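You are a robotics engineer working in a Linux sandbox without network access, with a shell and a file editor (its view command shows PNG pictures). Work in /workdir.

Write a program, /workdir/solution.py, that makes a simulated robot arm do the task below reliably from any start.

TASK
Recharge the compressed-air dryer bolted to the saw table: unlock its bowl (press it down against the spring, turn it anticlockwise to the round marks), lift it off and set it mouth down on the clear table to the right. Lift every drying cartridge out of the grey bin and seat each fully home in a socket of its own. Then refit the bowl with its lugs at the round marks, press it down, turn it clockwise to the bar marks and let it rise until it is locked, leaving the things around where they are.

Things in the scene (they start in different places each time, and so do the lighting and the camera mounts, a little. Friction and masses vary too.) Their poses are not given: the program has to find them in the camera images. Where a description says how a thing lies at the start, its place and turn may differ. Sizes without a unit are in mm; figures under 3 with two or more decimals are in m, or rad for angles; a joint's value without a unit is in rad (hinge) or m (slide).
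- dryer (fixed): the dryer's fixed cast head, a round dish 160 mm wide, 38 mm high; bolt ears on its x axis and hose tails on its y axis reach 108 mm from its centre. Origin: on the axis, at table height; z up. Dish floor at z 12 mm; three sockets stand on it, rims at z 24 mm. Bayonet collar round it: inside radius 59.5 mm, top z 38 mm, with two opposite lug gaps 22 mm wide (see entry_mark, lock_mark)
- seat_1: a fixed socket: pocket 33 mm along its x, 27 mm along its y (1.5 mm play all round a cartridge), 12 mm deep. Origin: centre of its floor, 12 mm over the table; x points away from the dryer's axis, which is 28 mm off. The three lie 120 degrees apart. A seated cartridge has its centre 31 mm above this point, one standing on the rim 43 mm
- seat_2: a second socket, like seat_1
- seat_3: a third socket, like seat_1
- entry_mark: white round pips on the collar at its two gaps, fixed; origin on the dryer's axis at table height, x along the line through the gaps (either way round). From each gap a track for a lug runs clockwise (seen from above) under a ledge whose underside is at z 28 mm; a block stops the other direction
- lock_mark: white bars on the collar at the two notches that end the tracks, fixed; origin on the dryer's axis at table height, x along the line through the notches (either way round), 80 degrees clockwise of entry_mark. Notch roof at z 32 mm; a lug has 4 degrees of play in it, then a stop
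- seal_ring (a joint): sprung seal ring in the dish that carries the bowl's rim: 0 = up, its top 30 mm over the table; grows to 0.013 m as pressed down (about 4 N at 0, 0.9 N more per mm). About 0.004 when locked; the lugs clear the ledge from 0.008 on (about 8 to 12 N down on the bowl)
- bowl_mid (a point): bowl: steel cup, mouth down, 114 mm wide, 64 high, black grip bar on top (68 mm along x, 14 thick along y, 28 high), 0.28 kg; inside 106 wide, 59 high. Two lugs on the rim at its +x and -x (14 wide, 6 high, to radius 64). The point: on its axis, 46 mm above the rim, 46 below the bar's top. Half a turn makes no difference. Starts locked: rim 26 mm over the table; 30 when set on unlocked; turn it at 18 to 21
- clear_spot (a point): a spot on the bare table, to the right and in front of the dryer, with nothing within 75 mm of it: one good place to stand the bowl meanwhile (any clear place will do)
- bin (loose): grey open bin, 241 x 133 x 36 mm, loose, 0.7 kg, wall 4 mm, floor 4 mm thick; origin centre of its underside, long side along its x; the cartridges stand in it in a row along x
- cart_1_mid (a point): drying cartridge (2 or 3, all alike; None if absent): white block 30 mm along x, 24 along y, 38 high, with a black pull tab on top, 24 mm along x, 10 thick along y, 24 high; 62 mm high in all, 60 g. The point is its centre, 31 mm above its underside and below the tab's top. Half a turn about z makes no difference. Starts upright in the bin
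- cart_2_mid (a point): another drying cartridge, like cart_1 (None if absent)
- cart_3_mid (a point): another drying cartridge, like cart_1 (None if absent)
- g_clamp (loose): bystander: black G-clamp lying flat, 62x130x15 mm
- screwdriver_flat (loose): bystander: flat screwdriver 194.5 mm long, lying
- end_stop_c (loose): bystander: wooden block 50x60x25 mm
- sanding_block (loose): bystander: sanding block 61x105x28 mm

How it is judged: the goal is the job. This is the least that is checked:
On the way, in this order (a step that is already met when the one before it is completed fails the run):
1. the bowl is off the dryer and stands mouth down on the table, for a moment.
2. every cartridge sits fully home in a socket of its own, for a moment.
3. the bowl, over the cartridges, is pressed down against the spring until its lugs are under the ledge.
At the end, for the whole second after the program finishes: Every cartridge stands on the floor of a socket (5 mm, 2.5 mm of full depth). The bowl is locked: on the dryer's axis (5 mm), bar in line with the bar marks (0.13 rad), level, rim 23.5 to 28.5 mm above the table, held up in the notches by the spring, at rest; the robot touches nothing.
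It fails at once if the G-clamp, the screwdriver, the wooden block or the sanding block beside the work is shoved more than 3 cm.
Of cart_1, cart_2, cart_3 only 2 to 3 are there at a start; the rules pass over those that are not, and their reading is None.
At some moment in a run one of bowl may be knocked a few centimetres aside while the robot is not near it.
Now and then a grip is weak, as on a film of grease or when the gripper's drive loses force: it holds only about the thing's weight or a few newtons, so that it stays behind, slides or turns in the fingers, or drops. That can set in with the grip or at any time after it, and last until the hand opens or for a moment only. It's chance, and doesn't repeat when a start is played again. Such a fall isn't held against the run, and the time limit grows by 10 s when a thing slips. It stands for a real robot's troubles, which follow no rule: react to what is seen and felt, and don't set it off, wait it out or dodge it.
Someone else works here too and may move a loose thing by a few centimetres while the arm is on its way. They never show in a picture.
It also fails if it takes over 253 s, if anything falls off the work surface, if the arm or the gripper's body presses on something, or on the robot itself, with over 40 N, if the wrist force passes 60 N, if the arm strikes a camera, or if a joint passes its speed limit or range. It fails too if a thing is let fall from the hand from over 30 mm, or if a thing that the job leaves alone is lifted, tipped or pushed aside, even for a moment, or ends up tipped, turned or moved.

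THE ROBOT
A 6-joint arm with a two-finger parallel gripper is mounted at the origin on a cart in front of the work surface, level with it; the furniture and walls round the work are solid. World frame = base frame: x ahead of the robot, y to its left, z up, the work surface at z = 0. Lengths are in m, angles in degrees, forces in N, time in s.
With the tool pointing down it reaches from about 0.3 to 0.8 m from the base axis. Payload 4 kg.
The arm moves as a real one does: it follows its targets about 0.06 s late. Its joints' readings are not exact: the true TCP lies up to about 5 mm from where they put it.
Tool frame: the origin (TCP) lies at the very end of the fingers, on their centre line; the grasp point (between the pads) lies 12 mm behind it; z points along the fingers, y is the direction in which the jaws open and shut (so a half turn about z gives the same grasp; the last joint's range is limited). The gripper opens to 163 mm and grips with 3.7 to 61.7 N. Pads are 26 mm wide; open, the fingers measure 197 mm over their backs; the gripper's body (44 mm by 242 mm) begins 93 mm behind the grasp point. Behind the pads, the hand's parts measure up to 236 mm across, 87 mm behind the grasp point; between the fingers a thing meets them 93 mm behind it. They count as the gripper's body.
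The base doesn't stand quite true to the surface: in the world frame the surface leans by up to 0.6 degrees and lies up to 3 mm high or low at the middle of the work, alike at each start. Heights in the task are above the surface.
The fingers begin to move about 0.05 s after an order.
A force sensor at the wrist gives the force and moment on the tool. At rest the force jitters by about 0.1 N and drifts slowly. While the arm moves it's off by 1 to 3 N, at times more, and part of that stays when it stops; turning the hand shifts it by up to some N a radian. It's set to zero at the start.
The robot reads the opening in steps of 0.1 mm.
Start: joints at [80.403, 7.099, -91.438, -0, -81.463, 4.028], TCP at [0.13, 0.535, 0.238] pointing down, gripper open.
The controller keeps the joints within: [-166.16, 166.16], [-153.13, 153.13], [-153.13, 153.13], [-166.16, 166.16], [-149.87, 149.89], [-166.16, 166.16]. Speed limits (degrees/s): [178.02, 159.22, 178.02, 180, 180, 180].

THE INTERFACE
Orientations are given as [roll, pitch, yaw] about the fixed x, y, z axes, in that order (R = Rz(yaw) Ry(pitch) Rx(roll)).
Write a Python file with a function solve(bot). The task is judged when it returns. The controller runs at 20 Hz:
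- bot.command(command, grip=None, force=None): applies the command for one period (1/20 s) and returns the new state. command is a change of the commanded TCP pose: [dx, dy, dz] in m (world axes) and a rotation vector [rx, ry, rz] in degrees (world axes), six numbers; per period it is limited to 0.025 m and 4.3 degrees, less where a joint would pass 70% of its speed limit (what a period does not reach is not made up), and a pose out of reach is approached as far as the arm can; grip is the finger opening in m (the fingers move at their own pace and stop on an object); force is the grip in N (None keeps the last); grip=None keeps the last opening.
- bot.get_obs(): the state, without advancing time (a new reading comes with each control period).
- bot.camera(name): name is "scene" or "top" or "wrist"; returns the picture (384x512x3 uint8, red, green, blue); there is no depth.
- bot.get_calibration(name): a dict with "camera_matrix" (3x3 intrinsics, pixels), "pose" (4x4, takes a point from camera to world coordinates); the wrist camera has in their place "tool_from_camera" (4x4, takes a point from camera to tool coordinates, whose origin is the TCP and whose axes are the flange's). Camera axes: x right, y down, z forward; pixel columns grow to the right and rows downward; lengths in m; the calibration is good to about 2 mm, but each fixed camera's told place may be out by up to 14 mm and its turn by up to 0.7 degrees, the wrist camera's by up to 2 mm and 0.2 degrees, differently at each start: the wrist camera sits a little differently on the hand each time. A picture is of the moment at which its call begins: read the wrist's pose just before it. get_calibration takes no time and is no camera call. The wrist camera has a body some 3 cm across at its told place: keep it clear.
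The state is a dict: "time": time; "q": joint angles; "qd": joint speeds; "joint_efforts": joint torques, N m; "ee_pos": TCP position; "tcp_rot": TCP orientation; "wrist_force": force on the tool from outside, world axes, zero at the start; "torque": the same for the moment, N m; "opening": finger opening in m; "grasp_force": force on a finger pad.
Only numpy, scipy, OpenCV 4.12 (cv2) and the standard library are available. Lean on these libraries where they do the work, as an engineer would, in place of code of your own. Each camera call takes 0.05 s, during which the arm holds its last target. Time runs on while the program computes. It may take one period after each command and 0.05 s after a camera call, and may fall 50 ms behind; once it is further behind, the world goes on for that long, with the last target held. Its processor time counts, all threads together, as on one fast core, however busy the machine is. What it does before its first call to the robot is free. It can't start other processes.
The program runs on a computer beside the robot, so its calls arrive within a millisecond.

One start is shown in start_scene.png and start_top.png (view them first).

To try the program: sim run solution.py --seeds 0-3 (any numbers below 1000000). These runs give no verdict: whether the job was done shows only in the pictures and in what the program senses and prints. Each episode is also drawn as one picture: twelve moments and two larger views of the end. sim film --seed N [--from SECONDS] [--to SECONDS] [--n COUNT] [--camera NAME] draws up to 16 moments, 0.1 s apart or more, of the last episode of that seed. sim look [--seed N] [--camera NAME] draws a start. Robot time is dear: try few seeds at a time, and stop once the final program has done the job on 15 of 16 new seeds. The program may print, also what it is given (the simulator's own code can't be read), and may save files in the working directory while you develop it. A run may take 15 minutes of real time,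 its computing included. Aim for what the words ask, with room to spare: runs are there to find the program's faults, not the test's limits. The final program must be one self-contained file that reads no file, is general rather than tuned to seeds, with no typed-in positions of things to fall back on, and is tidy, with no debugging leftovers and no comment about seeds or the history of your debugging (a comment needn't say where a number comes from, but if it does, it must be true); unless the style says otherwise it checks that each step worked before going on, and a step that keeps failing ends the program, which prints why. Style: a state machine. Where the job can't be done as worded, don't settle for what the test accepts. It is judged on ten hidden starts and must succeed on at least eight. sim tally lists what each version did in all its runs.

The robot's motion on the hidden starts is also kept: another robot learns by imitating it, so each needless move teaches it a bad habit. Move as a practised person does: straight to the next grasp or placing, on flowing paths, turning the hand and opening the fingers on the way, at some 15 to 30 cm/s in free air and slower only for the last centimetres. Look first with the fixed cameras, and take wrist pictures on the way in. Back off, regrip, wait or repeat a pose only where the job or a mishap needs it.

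View /workdir/start_scene.png

View /workdir/start_top.png

```bash
cd /workdir; ls -la; sim --help; sim run --help; sim look --help; sim film --help; nproc; python3 -c "import cv2, scipy, numpy; print(cv2.__version__, scipy.__version__, numpy.__version__)"
```

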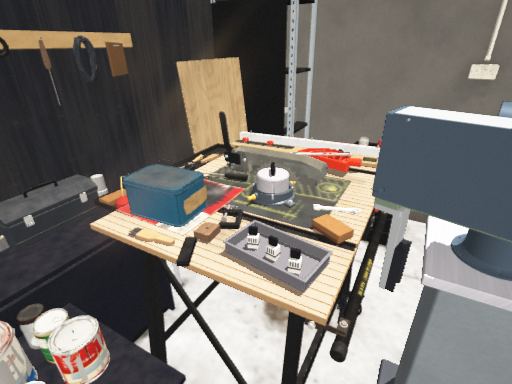

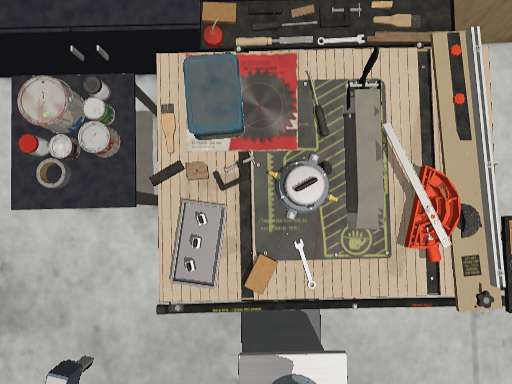

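```text
total 580
drwxr-xr-x  3 agent agent   4096 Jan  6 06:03 .
drwxr-xr-x 23 root  root    4096 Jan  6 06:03 ..
drwxr-xr-x  2 agent agent   4096 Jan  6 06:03 pics
-rw-r--r--  1 agent agent 302298 Jan  1  1970 start_scene.png
-rw-r--r--  1 agent agent 274470 Jan  1  1970 start_top.png
usage: sim [-h] {run,look,film,tally} ...

positional arguments:
  {run,look,film,tally}

options:
  -h, --help            show this help message and exit
usage: sim run [-h] [--seeds SEEDS] [--film] program

positional arguments:
  program

options:
  -h, --help     show this help message and exit
  --seeds SEEDS
  --film
usage: sim look [-h] [--seed SEED] [--camera CAMERA]

options:
  -h, --help       show this help message and exit
  --seed SEED
  --camera CAMERA
usage: sim film [-h] [--seed SEED] [--from START] [--to STOP] [--n N]
                [--camera CAMERA]

options:
  -h, --help       show this help message and exit
  --seed SEED
  --from START
  --to STOP
  --n N
  --camera CAMERA
4
4.12.0 1.16.1 2.3.5
```

```bash
cd /workdir; for s in 1 2 3; do sim look --seed $s --camera top; done; sim look --seed 1 --camera wrist; sim look --seed 1; ls pics; sim tally
```

```text
picture: /workdir/pics/look_1.png
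picture: /workdir/pics/look_2.png
picture: /workdir/pics/look_3.png
picture: /workdir/pics/look_4.png
picture: /workdir/pics/look_5.png
look_1.png
look_2.png
look_3.png
look_4.png
look_5.png
no runs yet
```

```bash
cd /workdir; cat > m.py <<E
import cv2,numpy as np
ims=[cv2.imread(f'pics/look_{i}.png') for i in range(1,6)]
print([i.shape for i in ims])
E
python3 m.py
cat > probe0.py <<E
import numpy as np, cv2, pickle, time
def solve(bot):
    np.set_printoptions(precision=4,suppress=True)
    o=bot.get_obs(); print(o)
    d={'obs':o}
    for n in ['scene','top','wrist']:
        c=bot.get_calibration(n); print(n,c)
        d[n]=(bot.camera(n),c)
    import os
    os.makedirs('data',exist_ok=True)
    k=len(os.listdir('data'))
    pickle.dump(d,open(f'data/start_{k}.pkl','wb'))
E
time sim run probe0.py --seeds 0-1; ls data pics
```

View /workdir/pics/look_1.png

View /workdir/pics/look_4.png

```text
[(384, 512, 3), (384, 512, 3), (384, 512, 3), (384, 512, 3), (384, 512, 3)]
seed 0: ran (1.45 s)
  peaks (forces smoothed over 0.04 s; joint_speed as a share of its limit): {'wrist_N': 0.03, 'joint_speed': 0.0}
  printed:
    {'time': 0.0, 'q': array([ 80.4027,   7.1242, -91.5035,   0.0028, -81.4631,   4.0272]), 'qd': array([ 0.0346, -0.0159, -0.0643, -0.0391, -0.042 ,  0.0051]), 'joint_efforts': array([  0.2461, -37.3014,  23.5069,  -0.8832,  -0.0097,   0.0203]), 'ee_pos': array([0.1294, 0.534 , 0.2377]), 'tcp_rot': array([179.9964,   0.0909,  76.3751]), 'wrist_force': array([0., 0., 0.]), 'torque': array([-0.    , -0.0005,  0.0003]), 'grasp_force': 0.0, 'opening': 0.163308}
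    scene {'camera_matrix': array([[296.6996,   0.    , 255.2594],
           [  0.    , 296.6996, 192.7038],
           [  0.    ,   0.    ,   1.    ]]), 'pose': array([[-0.8839, -0.1813,  0.431 ,  0.2179],
           [-0.4667,  0.3997, -0.789 ,  0.7912],
           [-0.0292, -0.8985, -0.4379,  0.4682],
           [ 0.    ,  0.    ,  0.    ,  1.    ]])}
    top {'camera_matrix': array([[469.5114,   0.    , 257.5126],
           [  0.    , 469.5114, 187.9008],
           [  0.    ,   0.    ,   1.    ]]), 'pose': array([[-0.003 , -0.9984,  0.0566,  0.5786],
           [-1.    ,  0.0031,  0.0012,  0.1022],
           [-0.0013, -0.0566, -0.9984,  1.3871],
           [ 0.    ,  0.    ,  0.    ,  1.    ]])}
    wrist {'camera_matrix': array([[394.4339,   0.    , 257.58  ],
           [  0.    , 394.4339, 195.1948],
           [  0.    ,   0.    ,   1.    ]]), 'tool_from_camera': array([[ 0.0001, -0.9691, -0.2466,  0.0712],
           [ 1.    ,  0.    ,  0.0003,  0.0061],
           [-0.0003, -0.2466,  0.9691, -0.1725],
           [ 0.    ,  0.    ,  0.    ,  1.    ]])}
seed 1: ran (1.45 s)
  peaks (forces smoothed over 0.04 s; joint_speed as a share of its limit): {'wrist_N': 0.03, 'joint_speed': 0.0}
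  printed:
    {'time': 0.0, 'q': array([ 80.403 ,   7.1245, -91.504 ,   0.0025, -81.4631,   4.0281]), 'qd': array([-0.0121,  0.017 , -0.0544, -0.0138,  0.0878,  0.064 ]), 'joint_efforts': array([  0.2572, -37.3679,  23.532 ,  -0.8757,   0.0463,   0.0472]), 'ee_pos': array([0.1294, 0.534 , 0.2377]), 'tcp_rot': array([179.996 ,   0.0915,  76.3746]), 'wrist_force': array([0., 0., 0.]), 'torque': array([0.0052, 0.0035, 0.002 ]), 'grasp_force': 0.0, 'opening': 0.163308}
    scene {'camera_matrix': array([[296.6996,   0.    , 255.2594],
           [  0.    , 296.6996, 192.7038],
           [  0.    ,   0.    ,   1.    ]]), 'pose': array([[-0.8598, -0.2143,  0.4634,  0.2375],
           [-0.5104,  0.3858, -0.7686,  0.8119],
           [-0.0141, -0.8974, -0.4411,  0.4634],
           [ 0.    ,  0.    ,  0.    ,  1.    ]])}
    top {'camera_matrix': array([[469.5114,   0.    , 257.5126],
           [  0.    , 469.5114, 187.9008],
           [  0.    ,   0.    ,   1.    ]]), 'pose': array([[-0.019 , -0.9993,  0.0328,  0.5685],
           [-0.9998,  0.0191,  0.0009,  0.0946],
           [-0.0015, -0.0328, -0.9995,  1.3762],
           [ 0.    ,  0.    ,  0.    ,  1.    ]])}
    wrist {'camera_matrix': array([[394.4339,   0.    , 257.58  ],
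           [  0.    , 394.4339, 195.1948],
           [  0.    ,   0.    ,   1.    ]]), 'tool_from_camera': array([[ 0.0001, -0.9691, -0.2466,  0.0712],
           [ 1.    ,  0.    ,  0.0003,  0.0061],
           [-0.0003, -0.2466,  0.9691, -0.1725],
           [ 0.    ,  0.    ,  0.    ,  1.    ]])}
2 run
data:
start_0.pkl
start_1.pkl

pics:
look_1.png
look_2.png
look_3.png
look_4.png
look_5.png

real	0m9.397s
user	0m0.060s
sys	0m0.032s
```

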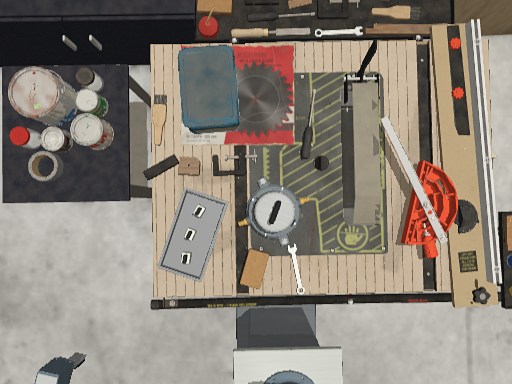

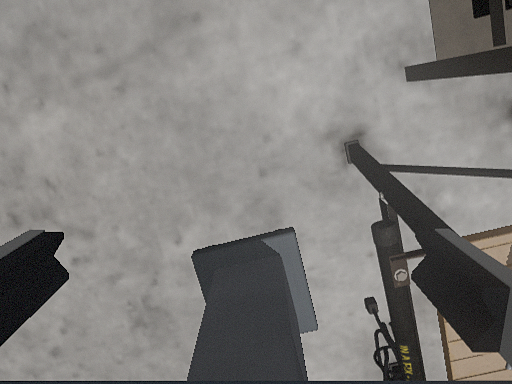

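```bash
cd /workdir; for s in 4 5 6 7 8 9; do sim look --seed $s --camera top; done; cat > m.py <<E
import cv2,numpy as np
ims=[cv2.imread(f'pics/look_{i}.png')[30:330,140:460] for i in [1,2,3,6,7,8,9,10,11]]
ims=[cv2.resize(i,None,fx=2,fy=2,interpolation=cv2.INTER_CUBIC) for i in ims]
cv2.imwrite('v.png',np.vstack([np.hstack(ims[k:k+3]) for k in (0,3,6)]))
E
python3 m.py
```

View /workdir/v.png

```text
picture: /workdir/pics/look_6.png
picture: /workdir/pics/look_7.png
picture: /workdir/pics/look_8.png
picture: /workdir/pics/look_9.png
picture: /workdir/pics/look_10.png
picture: /workdir/pics/look_11.png
```

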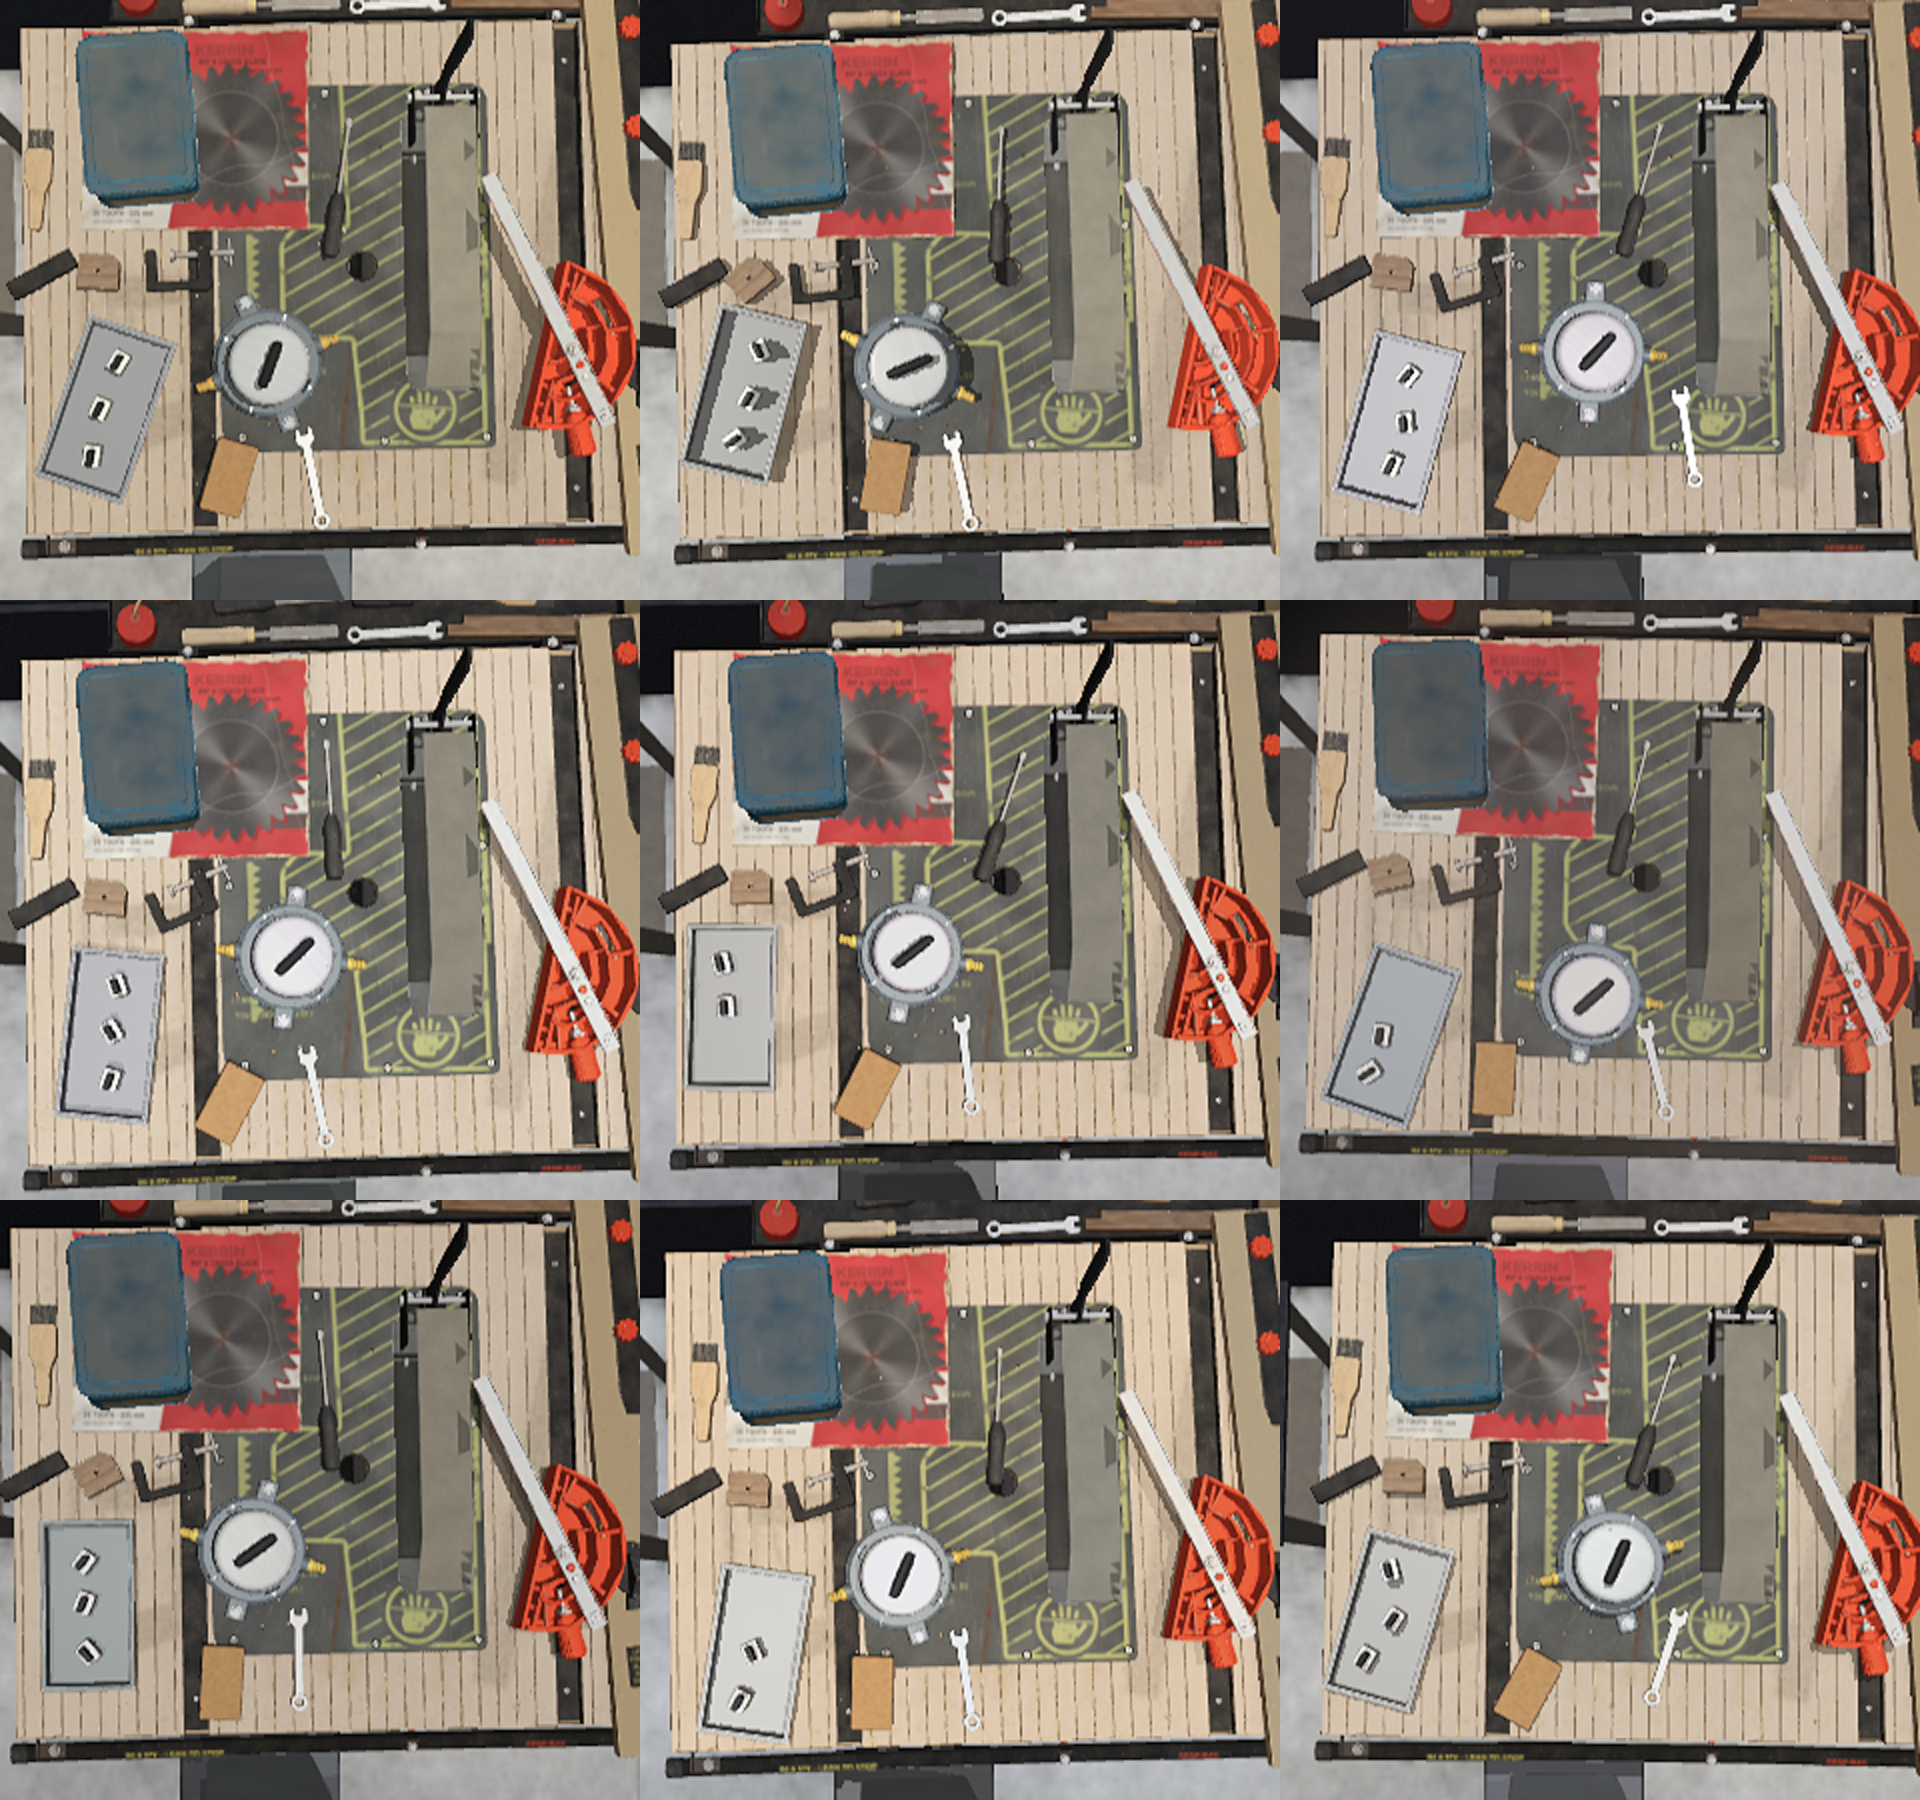

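```bash
cd /workdir; mkdir -p dev; cat > dev/u.py <<E
import cv2,numpy as np,pickle
def ortho(img,K,T,z,x0,x1,y0,y1,res):
    xs=np.arange(x1,x0,-res); ys=np.arange(y1,y0,-res)
    X,Y=np.meshgrid(xs,ys,indexing='ij')
    P=np.stack([X,Y,np.full_like(X,z)],-1)
    c=(P-T[:3,3])@T[:3,:3]
    uv=(c@K.T); uv=(uv[...,:2]/uv[...,2:]).astype(np.float32)
    return cv2.remap(img,uv[...,0],uv[...,1],cv2.INTER_CUBIC)
def save(n,im): cv2.imwrite(n,im[...,::-1] if im.ndim==3 else im)
E
cat > m.py <<E
from dev.u import *
d=pickle.load(open('data/start_0.pkl','rb'))
im,c=d['top']
o=ortho(im,c['camera_matrix'],c['pose'],0,0.15,0.95,-0.45,0.55,0.001)
for x in np.arange(0.2,0.95,0.1):
    r=int(round((0.95-x)*1000)); cv2.line(o,(0,r),(999,r),(0,255,255),1); cv2.putText(o,'%.1f'%x,(0,r),0,0.5,(255,0,0),1)
for y in np.arange(-0.4,0.55,0.1):
    r=int(round((0.55-y)*1000)); cv2.line(o,(r,0),(r,800),(0,255,255),1); cv2.putText(o,'%.1f'%y,(r,15),0,0.5,(255,0,0),1)
s=cv2.resize(d['scene'][0][100:300,150:400],None,fx=4,fy=4,interpolation=cv2.INTER_CUBIC)
save('v.png',np.hstack([o[:800,:1000],s]))
E
python3 m.py
```

View /workdir/v.png

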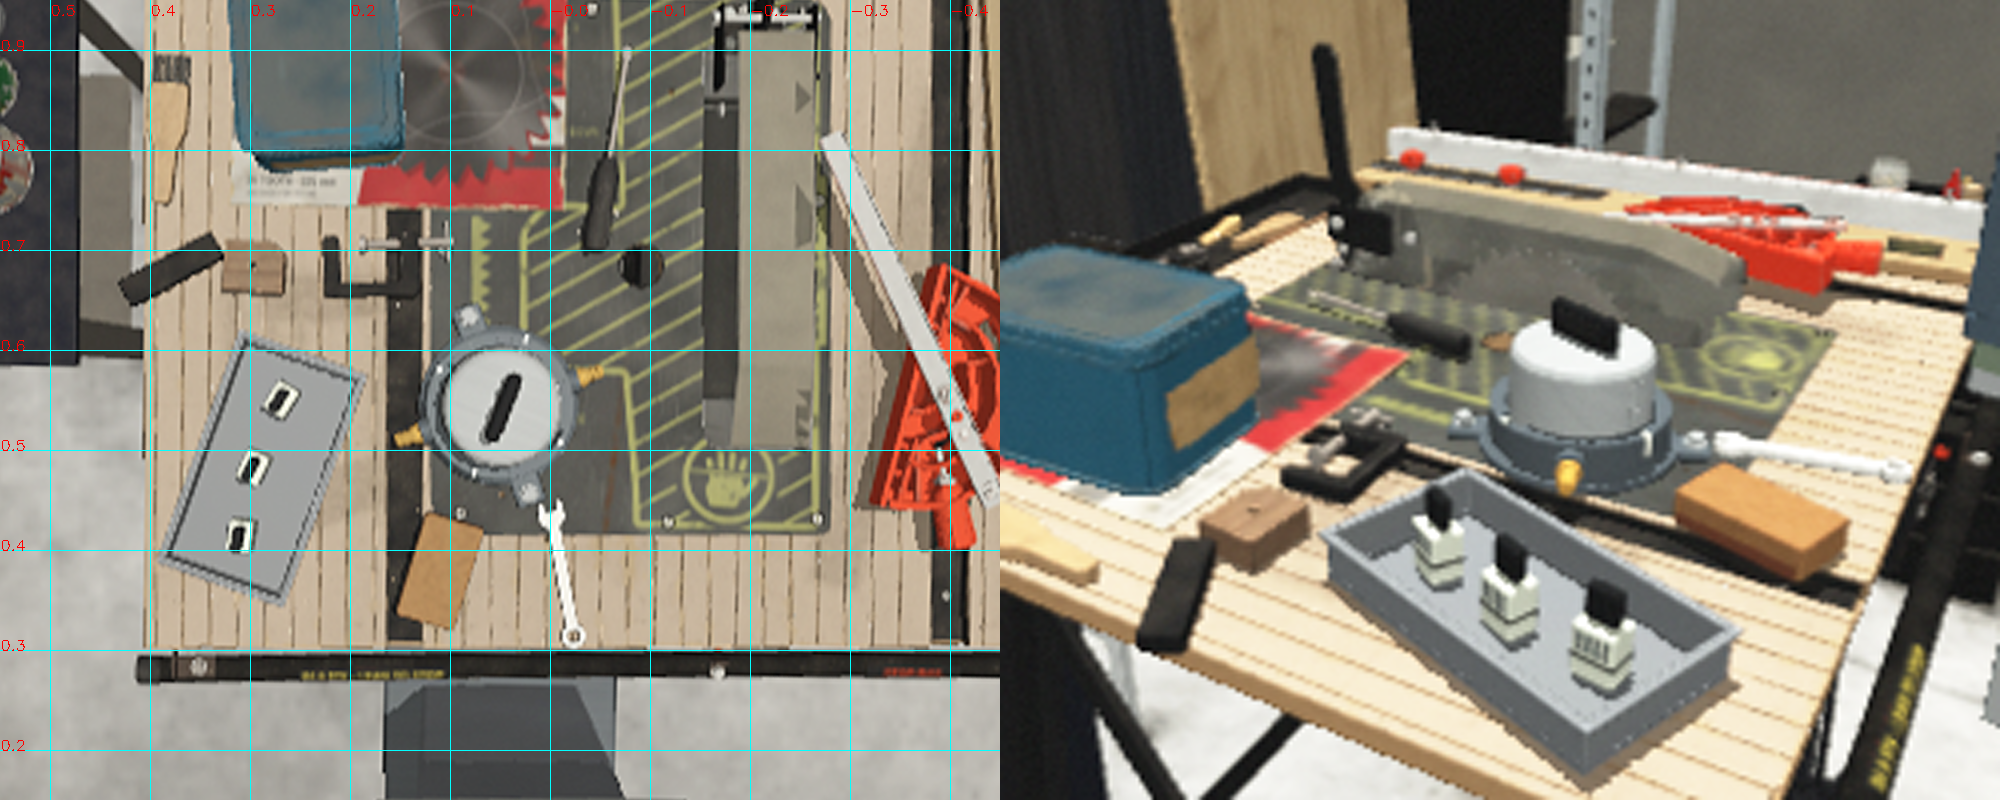

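```bash
cd /workdir; cat > dev/lib.py <<E
import numpy as np, cv2, pickle, time, os
from scipy.spatial.transform import Rotation as Rot
class A:
    def __init__(s,bot):
        s.bot=bot; s.o=bot.get_obs(); s.p=np.r_[s.o['ee_pos'],s.o['tcp_rot'][2]]; s.log=[]; s.pics=[]; s.g=None; s.f=None
    def step(s,d):
        s.p=s.p+d
        s.o=s.bot.command([d[0],d[1],d[2],0,0,d[3]],grip=s.g,force=s.f); s.log.append((s.p.copy(),s.o))
    def go(s,t,T,snap=0,stop=None):
        p0=s.p.copy(); n=int(T*20)
        for i in range(1,n+1):
            u=i/n; u=u*u*(3-2*u)
            s.step(p0+(np.array(t)-p0)*u-s.p)
            if snap and i%snap==0: s.pic('mv')
            if stop and stop(s.o): return
    def wait(s,n):
        for i in range(n): s.step(np.zeros(4))
    def pic(s,tag,cam='wrist'):
        o=s.bot.get_obs(); im=s.bot.camera(cam); s.pics.append(dict(tag=tag,cam=cam,obs=o,img=im,cal=s.bot.get_calibration(cam)))
    def dump(s,n): pickle.dump(dict(log=s.log,pics=s.pics),open(n,'wb'))
E
(cat dev/lib.py; cat <<E
def solve(bot):
    a=A(bot); a.pic('s','top'); a.pic('s','scene')
    a.g=0.05
    a.go([0.48,0.29,0.2,0],2.5); a.wait(5); a.pic('bin')
    a.go([0.48,0.29,0.10,-20],1.0); a.wait(5); a.pic('bin2')
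    a.go([0.48,0.29,0.2,-20],1.0)
    a.go([0.545,0.05,0.24,-20],1.5); a.wait(5); a.pic('d1')
    a.go([0.545,0.05,0.14,-20],1.0); a.wait(5); a.pic('d2')
    a.go([0.545,0.05,0.14,60],1.6); a.wait(5); a.pic('d3')
    a.g=0.0; a.wait(20); a.pic('closed')
    a.go([0.545,0.05,0.2,60],0.6)
    a.go([0.39,-0.17,0.2,0],1.6); a.wait(5); a.pic('spot'); a.pic('e','top'); a.pic('e','scene')
    a.dump('data/p1.pkl')
E
) > probe1.py; sim run probe1.py --seeds 0; cat > m.py <<E
from dev.u import *
d=pickle.load(open('data/p1.pkl','rb'))
ims=[p['img'] for p in d['pics'][2:]]
save('v.png',np.vstack([np.hstack(ims[k:k+3]) for k in (0,3,6)]))
np.set_printoptions(precision=4,suppress=True,linewidth=200)
for p,o in d['log'][::4]: print('%.2f'%o['time'],p,o['ee_pos']-p[:3],o['tcp_rot'],o['wrist_force'].round(1),round(o['opening'],4),round(o['grasp_force'],1))
E
python3 m.py
```

View /workdir/v.png

```text
seed 0: ran (15.15 s)
  peaks (forces smoothed over 0.04 s; joint_speed as a share of its limit): {'wrist_N': 0.92, 'joint_speed': 0.41}
seed 0 drawn, picture: /workdir/pics/film_3_0.png
1 run
0.15 [ 0.1299  0.5337  0.2376 76.2846] [-0.0004  0.0003  0.    ] [179.9962   0.0909  76.3747] [-0.   0.1 -0.1] 0.1633 0.0
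0.35 [ 0.1393  0.5272  0.2366 74.2366] [-0.005   0.0039  0.0019] [-179.9974    0.0072   75.2005] [-0.4  2.1  1.1] 0.1323 0.0
0.55 [ 0.1594  0.5131  0.2345 69.8422] [-0.0068  0.0049  0.0017] [-180.        0.0217   71.277 ] [-0.2  0.7 -1.7] 0.0931 0.0
0.75 [ 0.1882  0.4931  0.2314 63.5709] [-0.0084  0.0062  0.002 ] [-179.996    -0.0058   65.407 ] [-2.1 -1.3  1.1] 0.0551 0.0
0.95 [ 0.2235  0.4686  0.2276 55.8919] [-0.01    0.0072  0.0022] [-179.9943   -0.0128   58.0761] [-0.2 -1.5 -1.2] 0.0501 0.0
1.15 [ 0.263   0.441   0.2233 47.2743] [-0.0111  0.0078  0.0024] [-179.9903   -0.0241   49.6758] [ 2.  -0.2 -0. ] 0.05 0.0
1.35 [ 0.3047  0.412   0.2188 38.1875] [-0.0115  0.0079  0.0026] [-179.9851   -0.0357   40.6696] [ 0.6  0.9 -2.8] 0.05 0.0
1.55 [ 0.3464  0.383   0.2144 29.1007] [-0.0117  0.0072  0.0036] [-179.9381   -0.1454   31.5243] [1.6 0.2 0.7] 0.05 0.0
1.75 [ 0.386   0.3554  0.2101 20.4832] [-0.012   0.0052  0.0015] [179.9626   0.0838  22.7156] [ 1.9 -0.3 -0.6] 0.05 0.0
1.95 [ 0.4212  0.3309  0.2063 12.8041] [-0.0105  0.0044  0.0015] [179.9662   0.0676  14.7128] [ 4.3 -2.1 -0.8] 0.05 0.0
2.15 [0.45   0.3109 0.2032 6.5328] [-0.0085  0.003   0.0012] [179.9533   0.0807   7.989 ] [ 1.6 -1.5 -0.8] 0.05 0.0
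2.35 [0.4702 0.2968 0.2011 2.1385] [-0.0049  0.0024  0.0012] [179.9843   0.0274   3.0641] [ 2.8 -2.6 -0.5] 0.05 0.0
2.55 [0.4796 0.2903 0.2    0.0904] [-0.0014  0.001   0.0006] [179.9762   0.0379   0.3769] [ 2.5 -2.9 -0.2] 0.05 0.0
2.75 [0.48 0.29 0.2  0.  ] [0.0001 0.0002 0.0005] [179.9839   0.0279  -0.0302] [ 2.2 -2.6 -0.1] 0.05 0.0
3.00 [ 0.48    0.29    0.1972 -0.56  ] [0.0005 0.0005 0.0033] [-179.9643   -0.046    -0.2371] [ 1.9 -3.7  0.1] 0.05 0.0
3.20 [ 0.48    0.29    0.1784 -4.32  ] [0.0025 0.0019 0.0113] [-179.7078   -0.3669   -3.1143] [ 1.9 -3.6  0.4] 0.05 0.0
3.40 [  0.48   0.29   0.15 -10.  ] [0.0016 0.0013 0.0113] [-179.8154   -0.1909   -8.4043] [ 1.5 -4.   0.9] 0.05 0.0
3.60 [  0.48     0.29     0.1216 -15.68  ] [0.0014 0.0011 0.0099] [-179.8488   -0.1267  -14.2271] [ 1.4 -3.2 -1.7] 0.05 0.0
3.80 [  0.48     0.29     0.1028 -19.44  ] [0.001  0.0008 0.0054] [-179.9221   -0.0543  -18.6621] [ 2.8 -4.1  0.1] 0.05 0.0
4.00 [  0.48   0.29   0.1  -20.  ] [0.0004 0.0004 0.0006] [179.9877   0.0116 -20.0153] [ 1.9 -3.3  0. ] 0.05 0.0
4.25 [  0.48     0.29     0.1007 -20.    ] [ 0.0004  0.0004 -0.0001] [179.9897   0.0101 -20.0331] [ 2.1 -3.5  0.1] 0.05 0.0
4.45 [  0.48     0.29     0.1156 -20.    ] [-0.0021 -0.0013 -0.0089] [179.6954   0.2155 -20.0343] [ 2.4 -3.3 -1.8] 0.05 0.0
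4.65 [  0.48     0.29     0.1425 -20.    ] [ 0.0001  0.0002 -0.0072] [-179.9836   -0.0084  -20.0327] [ 3.2 -3.8 -0.6] 0.05 0.0
4.85 [  0.48     0.29     0.1718 -20.    ] [ 0.0005  0.0005 -0.0059] [-179.913    -0.0578  -20.0325] [ 2.5 -4.8 -0.6] 0.05 0.0
5.05 [  0.48     0.29     0.1939 -20.    ] [ 0.0006  0.0006 -0.0031] [-179.9181   -0.054   -20.0322] [ 2.2 -4.2 -0. ] 0.05 0.0
5.25 [  0.4802   0.2892   0.2001 -20.    ] [0.0005 0.0014 0.0014] [-179.9155   -0.0557  -20.0331] [ 2.2 -4.3  0.5] 0.05 0.0
5.45 [  0.4848   0.2722   0.203  -20.    ] [-0.0016  0.0104  0.0006] [-179.9034   -0.0661  -19.7043] [ 1.6 -3.   0.3] 0.05 0.0
5.65 [  0.494    0.2382   0.2086 -20.    ] [-0.003   0.0119 -0.0005] [-179.9673   -0.0232  -19.8914] [ 1.2 -3.4  0.9] 0.05 0.0
5.85 [  0.506    0.1939   0.216  -20.    ] [-0.0033  0.0136 -0.0004] [-179.9335   -0.0592  -19.9569] [ 2.5 -4.2 -0.4] 0.05 0.0
6.05 [  0.519    0.1461   0.224  -20.    ] [-0.004   0.0135 -0.0009] [-179.9754   -0.0242  -19.9966] [ 2.5 -3.6  0.6] 0.05 0.0
6.25 [  0.531    0.1018   0.2314 -20.    ] [-0.0054  0.011  -0.0028] [179.8778   0.1705 -20.0522] [ 0.9 -4.6  0.4] 0.05 0.0
6.45 [  0.5402   0.0678   0.237  -20.    ] [-0.0037  0.0074  0.0003] [-179.9664   -0.049   -20.1142] [ 2.2 -3.6 -0.3] 0.05 0.0
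6.65 [  0.5448   0.0508   0.2399 -20.    ] [-0.0013  0.0023  0.0007] [-179.9862   -0.0195  -20.1231] [ 3.1 -4.5 -0.2] 0.05 0.0
6.85 [  0.545   0.05    0.24  -20.   ] [-0.0001 -0.0002  0.0006] [179.9872   0.0288 -20.0642] [ 2.3 -3.6  0.1] 0.05 0.0
7.10 [  0.545    0.05     0.2372 -20.    ] [-0.0001 -0.0002  0.0033] [179.9862   0.0297 -20.0627] [ 2.  -3.4 -0.1] 0.05 0.0
7.30 [  0.545    0.05     0.2184 -20.    ] [0.0019 0.0001 0.0105] [-179.8584   -0.2469  -20.0633] [ 2.2 -3.8  0.2] 0.05 0.0
7.50 [  0.545   0.05    0.19  -20.   ] [-0.0003 -0.      0.0085] [179.9686   0.0617 -20.0447] [ 1.9 -3.4  0.3] 0.05 0.0
7.70 [  0.545    0.05     0.1616 -20.    ] [-0.0003  0.0003  0.0074] [179.9636   0.0694 -20.0047] [ 2.  -3.1 -1. ] 0.05 0.0
7.90 [  0.545    0.05     0.1428 -20.    ] [-0.0005  0.0004  0.0035] [179.9456   0.1027 -19.9967] [ 2.2 -2.7  0.2] 0.05 0.0
8.10 [  0.545   0.05    0.14  -20.   ] [-0.0004  0.0004 -0.0001] [179.9505   0.0929 -19.9957] [ 2.6 -3.3  0.4] 0.05 0.0
8.35 [  0.545    0.05     0.14   -19.7705] [-0.0004  0.0004 -0.0002] [179.9498   0.0941 -19.9713] [ 2.1 -3.9  0.4] 0.05 0.0
8.55 [  0.545   0.05    0.14  -14.751] [-0.0004  0.0004 -0.0002] [179.956    0.096  -16.5912] [ 2.4 -3.8 -0.3] 0.05 0.0
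8.75 [ 0.545   0.05    0.14   -4.5752] [-0.0004  0.0004 -0.0002] [179.9713   0.1019  -7.7052] [ 3.4 -2.8  0.3] 0.05 0.0
8.95 [0.545  0.05   0.14   8.8818] [-0.0004  0.0004 -0.0002] [179.9947   0.1055   4.9822] [ 0.4 -3.5 -0.6] 0.05 0.0
9.15 [ 0.545   0.05    0.14   23.7451] [-0.0004  0.0004 -0.0002] [-179.9784    0.1041   19.5942] [ 2.8 -1.7  0.5] 0.05 0.0
9.35 [ 0.545   0.05    0.14   38.1396] [-0.0004  0.0004 -0.0002] [-179.9529    0.0958   34.258 ] [ 2.3 -1.1 -0.3] 0.05 0.0
9.55 [ 0.545   0.05    0.14   50.1904] [-0.0004  0.0004 -0.0002] [-179.9327    0.0826   47.0975] [ 1.6 -0.6 -0.6] 0.05 0.0
9.75 [ 0.545   0.05    0.14   58.0225] [-0.0004  0.0004 -0.0002] [-179.9202    0.0719   56.2384] [ 0.8 -0.8 -0. ] 0.05 0.0
9.95 [ 0.545  0.05   0.14  60.   ] [-0.0004  0.0004 -0.0001] [-179.9182    0.0642   59.8652] [ 0.6 -0.1  0.1] 0.05 0.0
10.15 [ 0.545  0.05   0.14  60.   ] [-0.0002  0.0005  0.0004] [-179.9594    0.0304   60.0003] [ 0.8 -0.  -0.1] 0.05 0.0
10.40 [ 0.545  0.05   0.14  60.   ] [-0.0002  0.0005  0.0005] [-179.9706    0.0205   60.0004] [ 0.7 -0.2  0.1] 0.0286 0.0
10.60 [ 0.545  0.05   0.14  60.   ] [-0.0002  0.0005  0.0005] [-179.9705    0.021    60.0003] [ 1.  -0.2  0.3] 0.0011 0.0
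10.80 [ 0.545  0.05   0.14  60.   ] [-0.0002  0.0005  0.0005] [-179.9702    0.0209   60.0002] [ 0.7 -0.2 -0. ] 0.0005 0.0
11.00 [ 0.545  0.05   0.14  60.   ] [-0.0002  0.0005  0.0005] [-179.9709    0.0206   60.0001] [ 1.  -0.2 -0.1] 0.0005 0.0
11.20 [ 0.545  0.05   0.14  60.   ] [-0.0002  0.0005  0.0005] [-179.9708    0.0211   60.001 ] [ 0.9 -0.2  0.1] 0.0005 0.0
11.45 [ 0.545   0.05    0.1556 60.    ] [-0.0004  0.0004 -0.0078] [-179.9271    0.0559   59.9997] [ 0.5 -1.  -2.4] 0.0005 0.0
11.65 [ 0.545   0.05    0.1844 60.    ] [ 0.001   0.0007 -0.0057] [179.8602  -0.1177  60.0011] [ 1.5 -0.5  1.6] 0.0005 0.0
11.85 [ 0.545  0.05   0.2   60.   ] [0.0016 0.0008 0.0018] [179.7594  -0.2007  60.0013] [ 0.3 -0.9  1.3] 0.0005 0.0
12.05 [ 0.5383  0.0405  0.2    57.4219] [0.005  0.0077 0.002 ] [179.9119  -0.0786  58.8375] [ 1.3  0.9 -1.1] 0.0005 0.0
12.25 [ 0.5208  0.0156  0.2    50.625 ] [0.0049 0.0103 0.0005] [-179.8316    0.1596   53.0092] [ 1.3  1.5 -0.3] 0.0005 0.0
12.45 [ 0.496  -0.0196  0.2    41.0156] [0.0068 0.0126 0.0013] [-179.9063    0.1055   44.0633] [-1.1 -0.1  1.7] 0.0005 0.0
12.65 [ 0.4675 -0.06    0.2    30.    ] [0.0077 0.0135 0.0014] [-179.9624    0.0507   33.3245] [ 1.9 -0.5  0.6] 0.0005 0.0
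12.85 [ 0.439  -0.1004  0.2    18.9844] [0.0084 0.0128 0.0016] [179.9321  -0.1318  22.1774] [ 0.7 -1.6  0.2] 0.0005 0.0
13.05 [ 0.4142 -0.1356  0.2     9.375 ] [0.007  0.0105 0.0017] [179.9385  -0.1472  12.0206] [ 2.2 -3.3  0.4] 0.0005 0.0
13.25 [ 0.3967 -0.1605  0.2     2.5781] [0.0045 0.0067 0.0017] [179.9467  -0.1533   4.2651] [ 2.4 -2.3 -0.1] 0.0005 0.0
13.45 [ 0.39 -0.17  0.2   0.  ] [0.0009 0.0014 0.0013] [179.9761  -0.0782   0.2853] [ 1.8 -2.3  1. ] 0.0005 0.0
13.65 [ 0.39 -0.17  0.2   0.  ] [0.0002 0.0003 0.0011] [179.9852  -0.0534  -0.0199] [ 2.3 -2.4 -0. ] 0.0005 0.0
```

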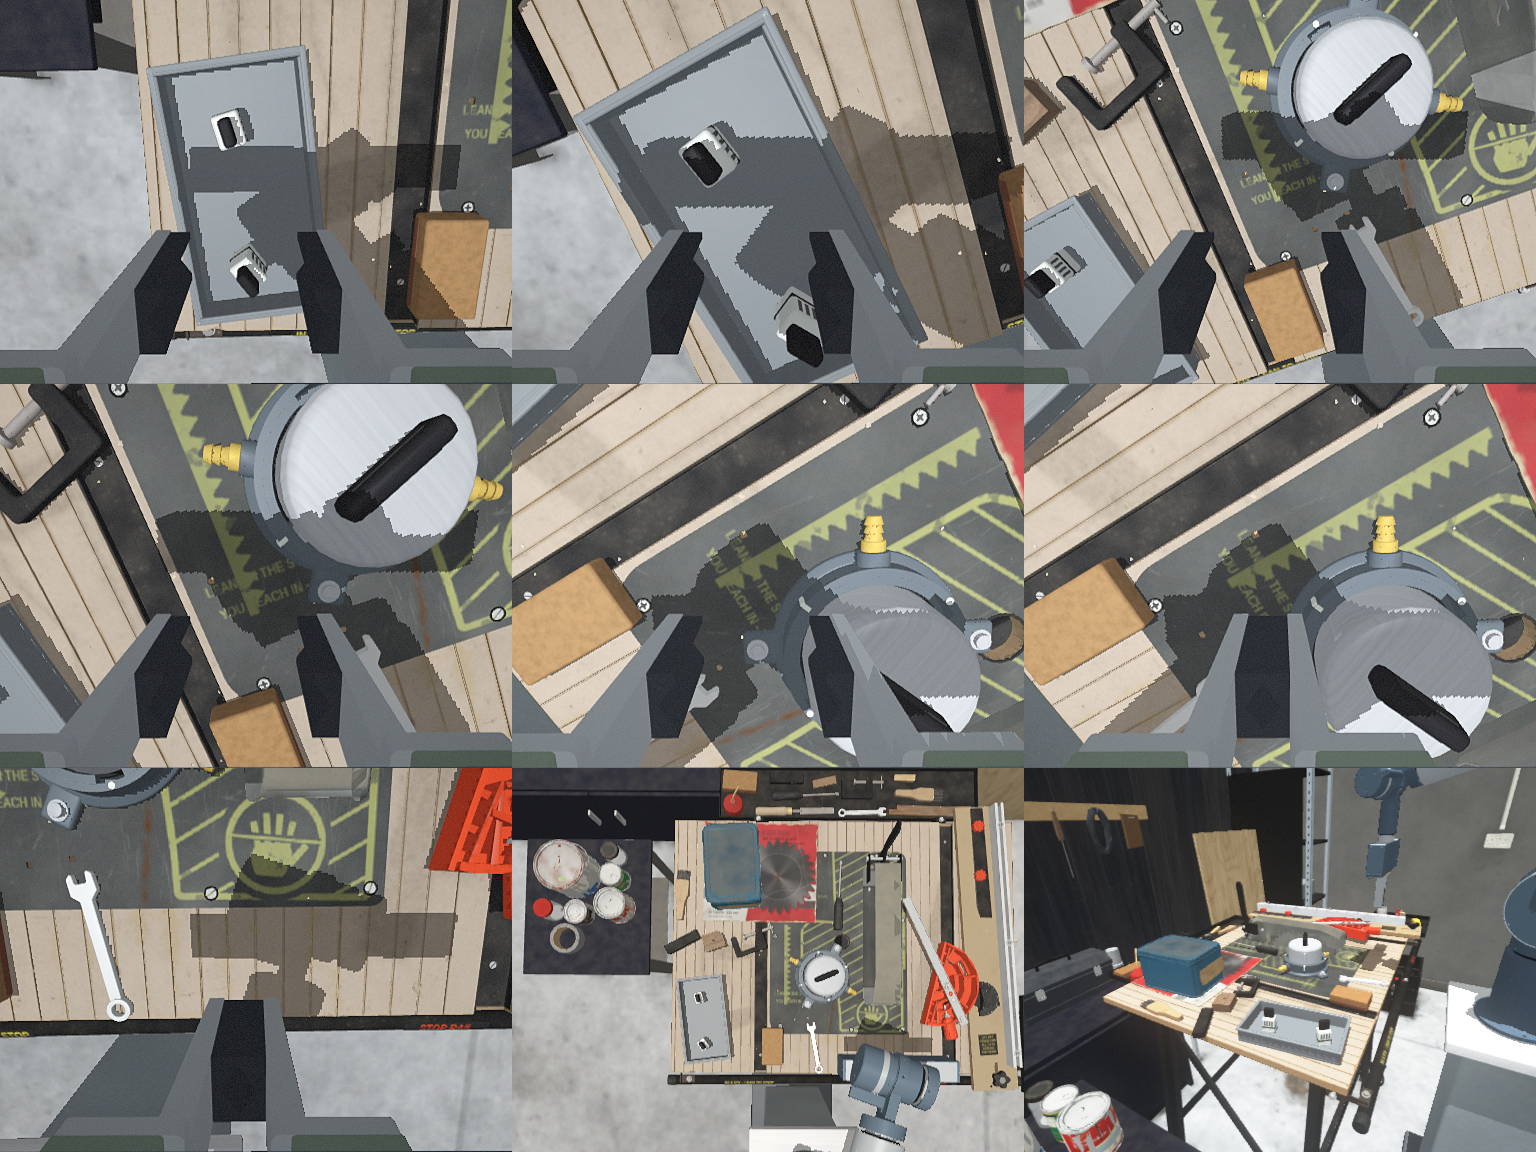

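```bash
cd /workdir; cat > m.py <<E
from dev.u import *
d=pickle.load(open('data/p1.pkl','rb'))
ims=[cv2.resize(d['pics'][i]['img'],None,fx=2,fy=2,interpolation=cv2.INTER_CUBIC) for i in (2,3,5,7)]
save('v.png',np.vstack([np.hstack(ims[k:k+2]) for k in (0,2)]))
from scipy.spatial.transform import Rotation as Rot
def bp(p,uv,z):
    o=p['obs'];T=np.eye(4);T[:3,:3]=Rot.from_euler('xyz',o['tcp_rot'],degrees=True).as_matrix();T[:3,3]=o['ee_pos'];T=T@p['cal']['tool_from_camera']
    r=T[:3,:3]@np.linalg.inv(p['cal']['camera_matrix'])@np.r_[uv,1]; return T[:3,3]+r*(z-T[2,3])/r[2]
for i in (4,5):
    p=d['pics'][i]; g=p['img'].max(2)
    m=cv2.morphologyEx((g<48).astype(np.uint8),cv2.MORPH_OPEN,np.ones((5,5)))
    n,l,st,c=cv2.connectedComponentsWithStats(m)
    k=l[85,355] if i==4 else l[80,400]
    ys,xs=np.nonzero(l==k); P=np.array([bp(p,(x,y),0.115) for x,y in zip(xs,ys)])[:,:2]
    print(cv2.minAreaRect((P*1000).astype(np.float32)))
print(bp(d['pics'][2],(228,132),.066),bp(d['pics'][3],(702-512,163),.066),bp(d['pics'][2],(248,284),.066))
E
python3 m.py
```

View /workdir/v.png

```text
((523.6176147460938, 52.7291259765625), (453.53125, 311.5920715332031), 69.91877746582031)
((552.3377075195312, 42.0577392578125), (300.4294128417969, 206.43496704101562), 69.95589447021484)
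[0.52339131 0.30675843 0.066     ] [0.52443081 0.30592037 0.066     ] [0.39495306 0.29215104 0.066     ]
```

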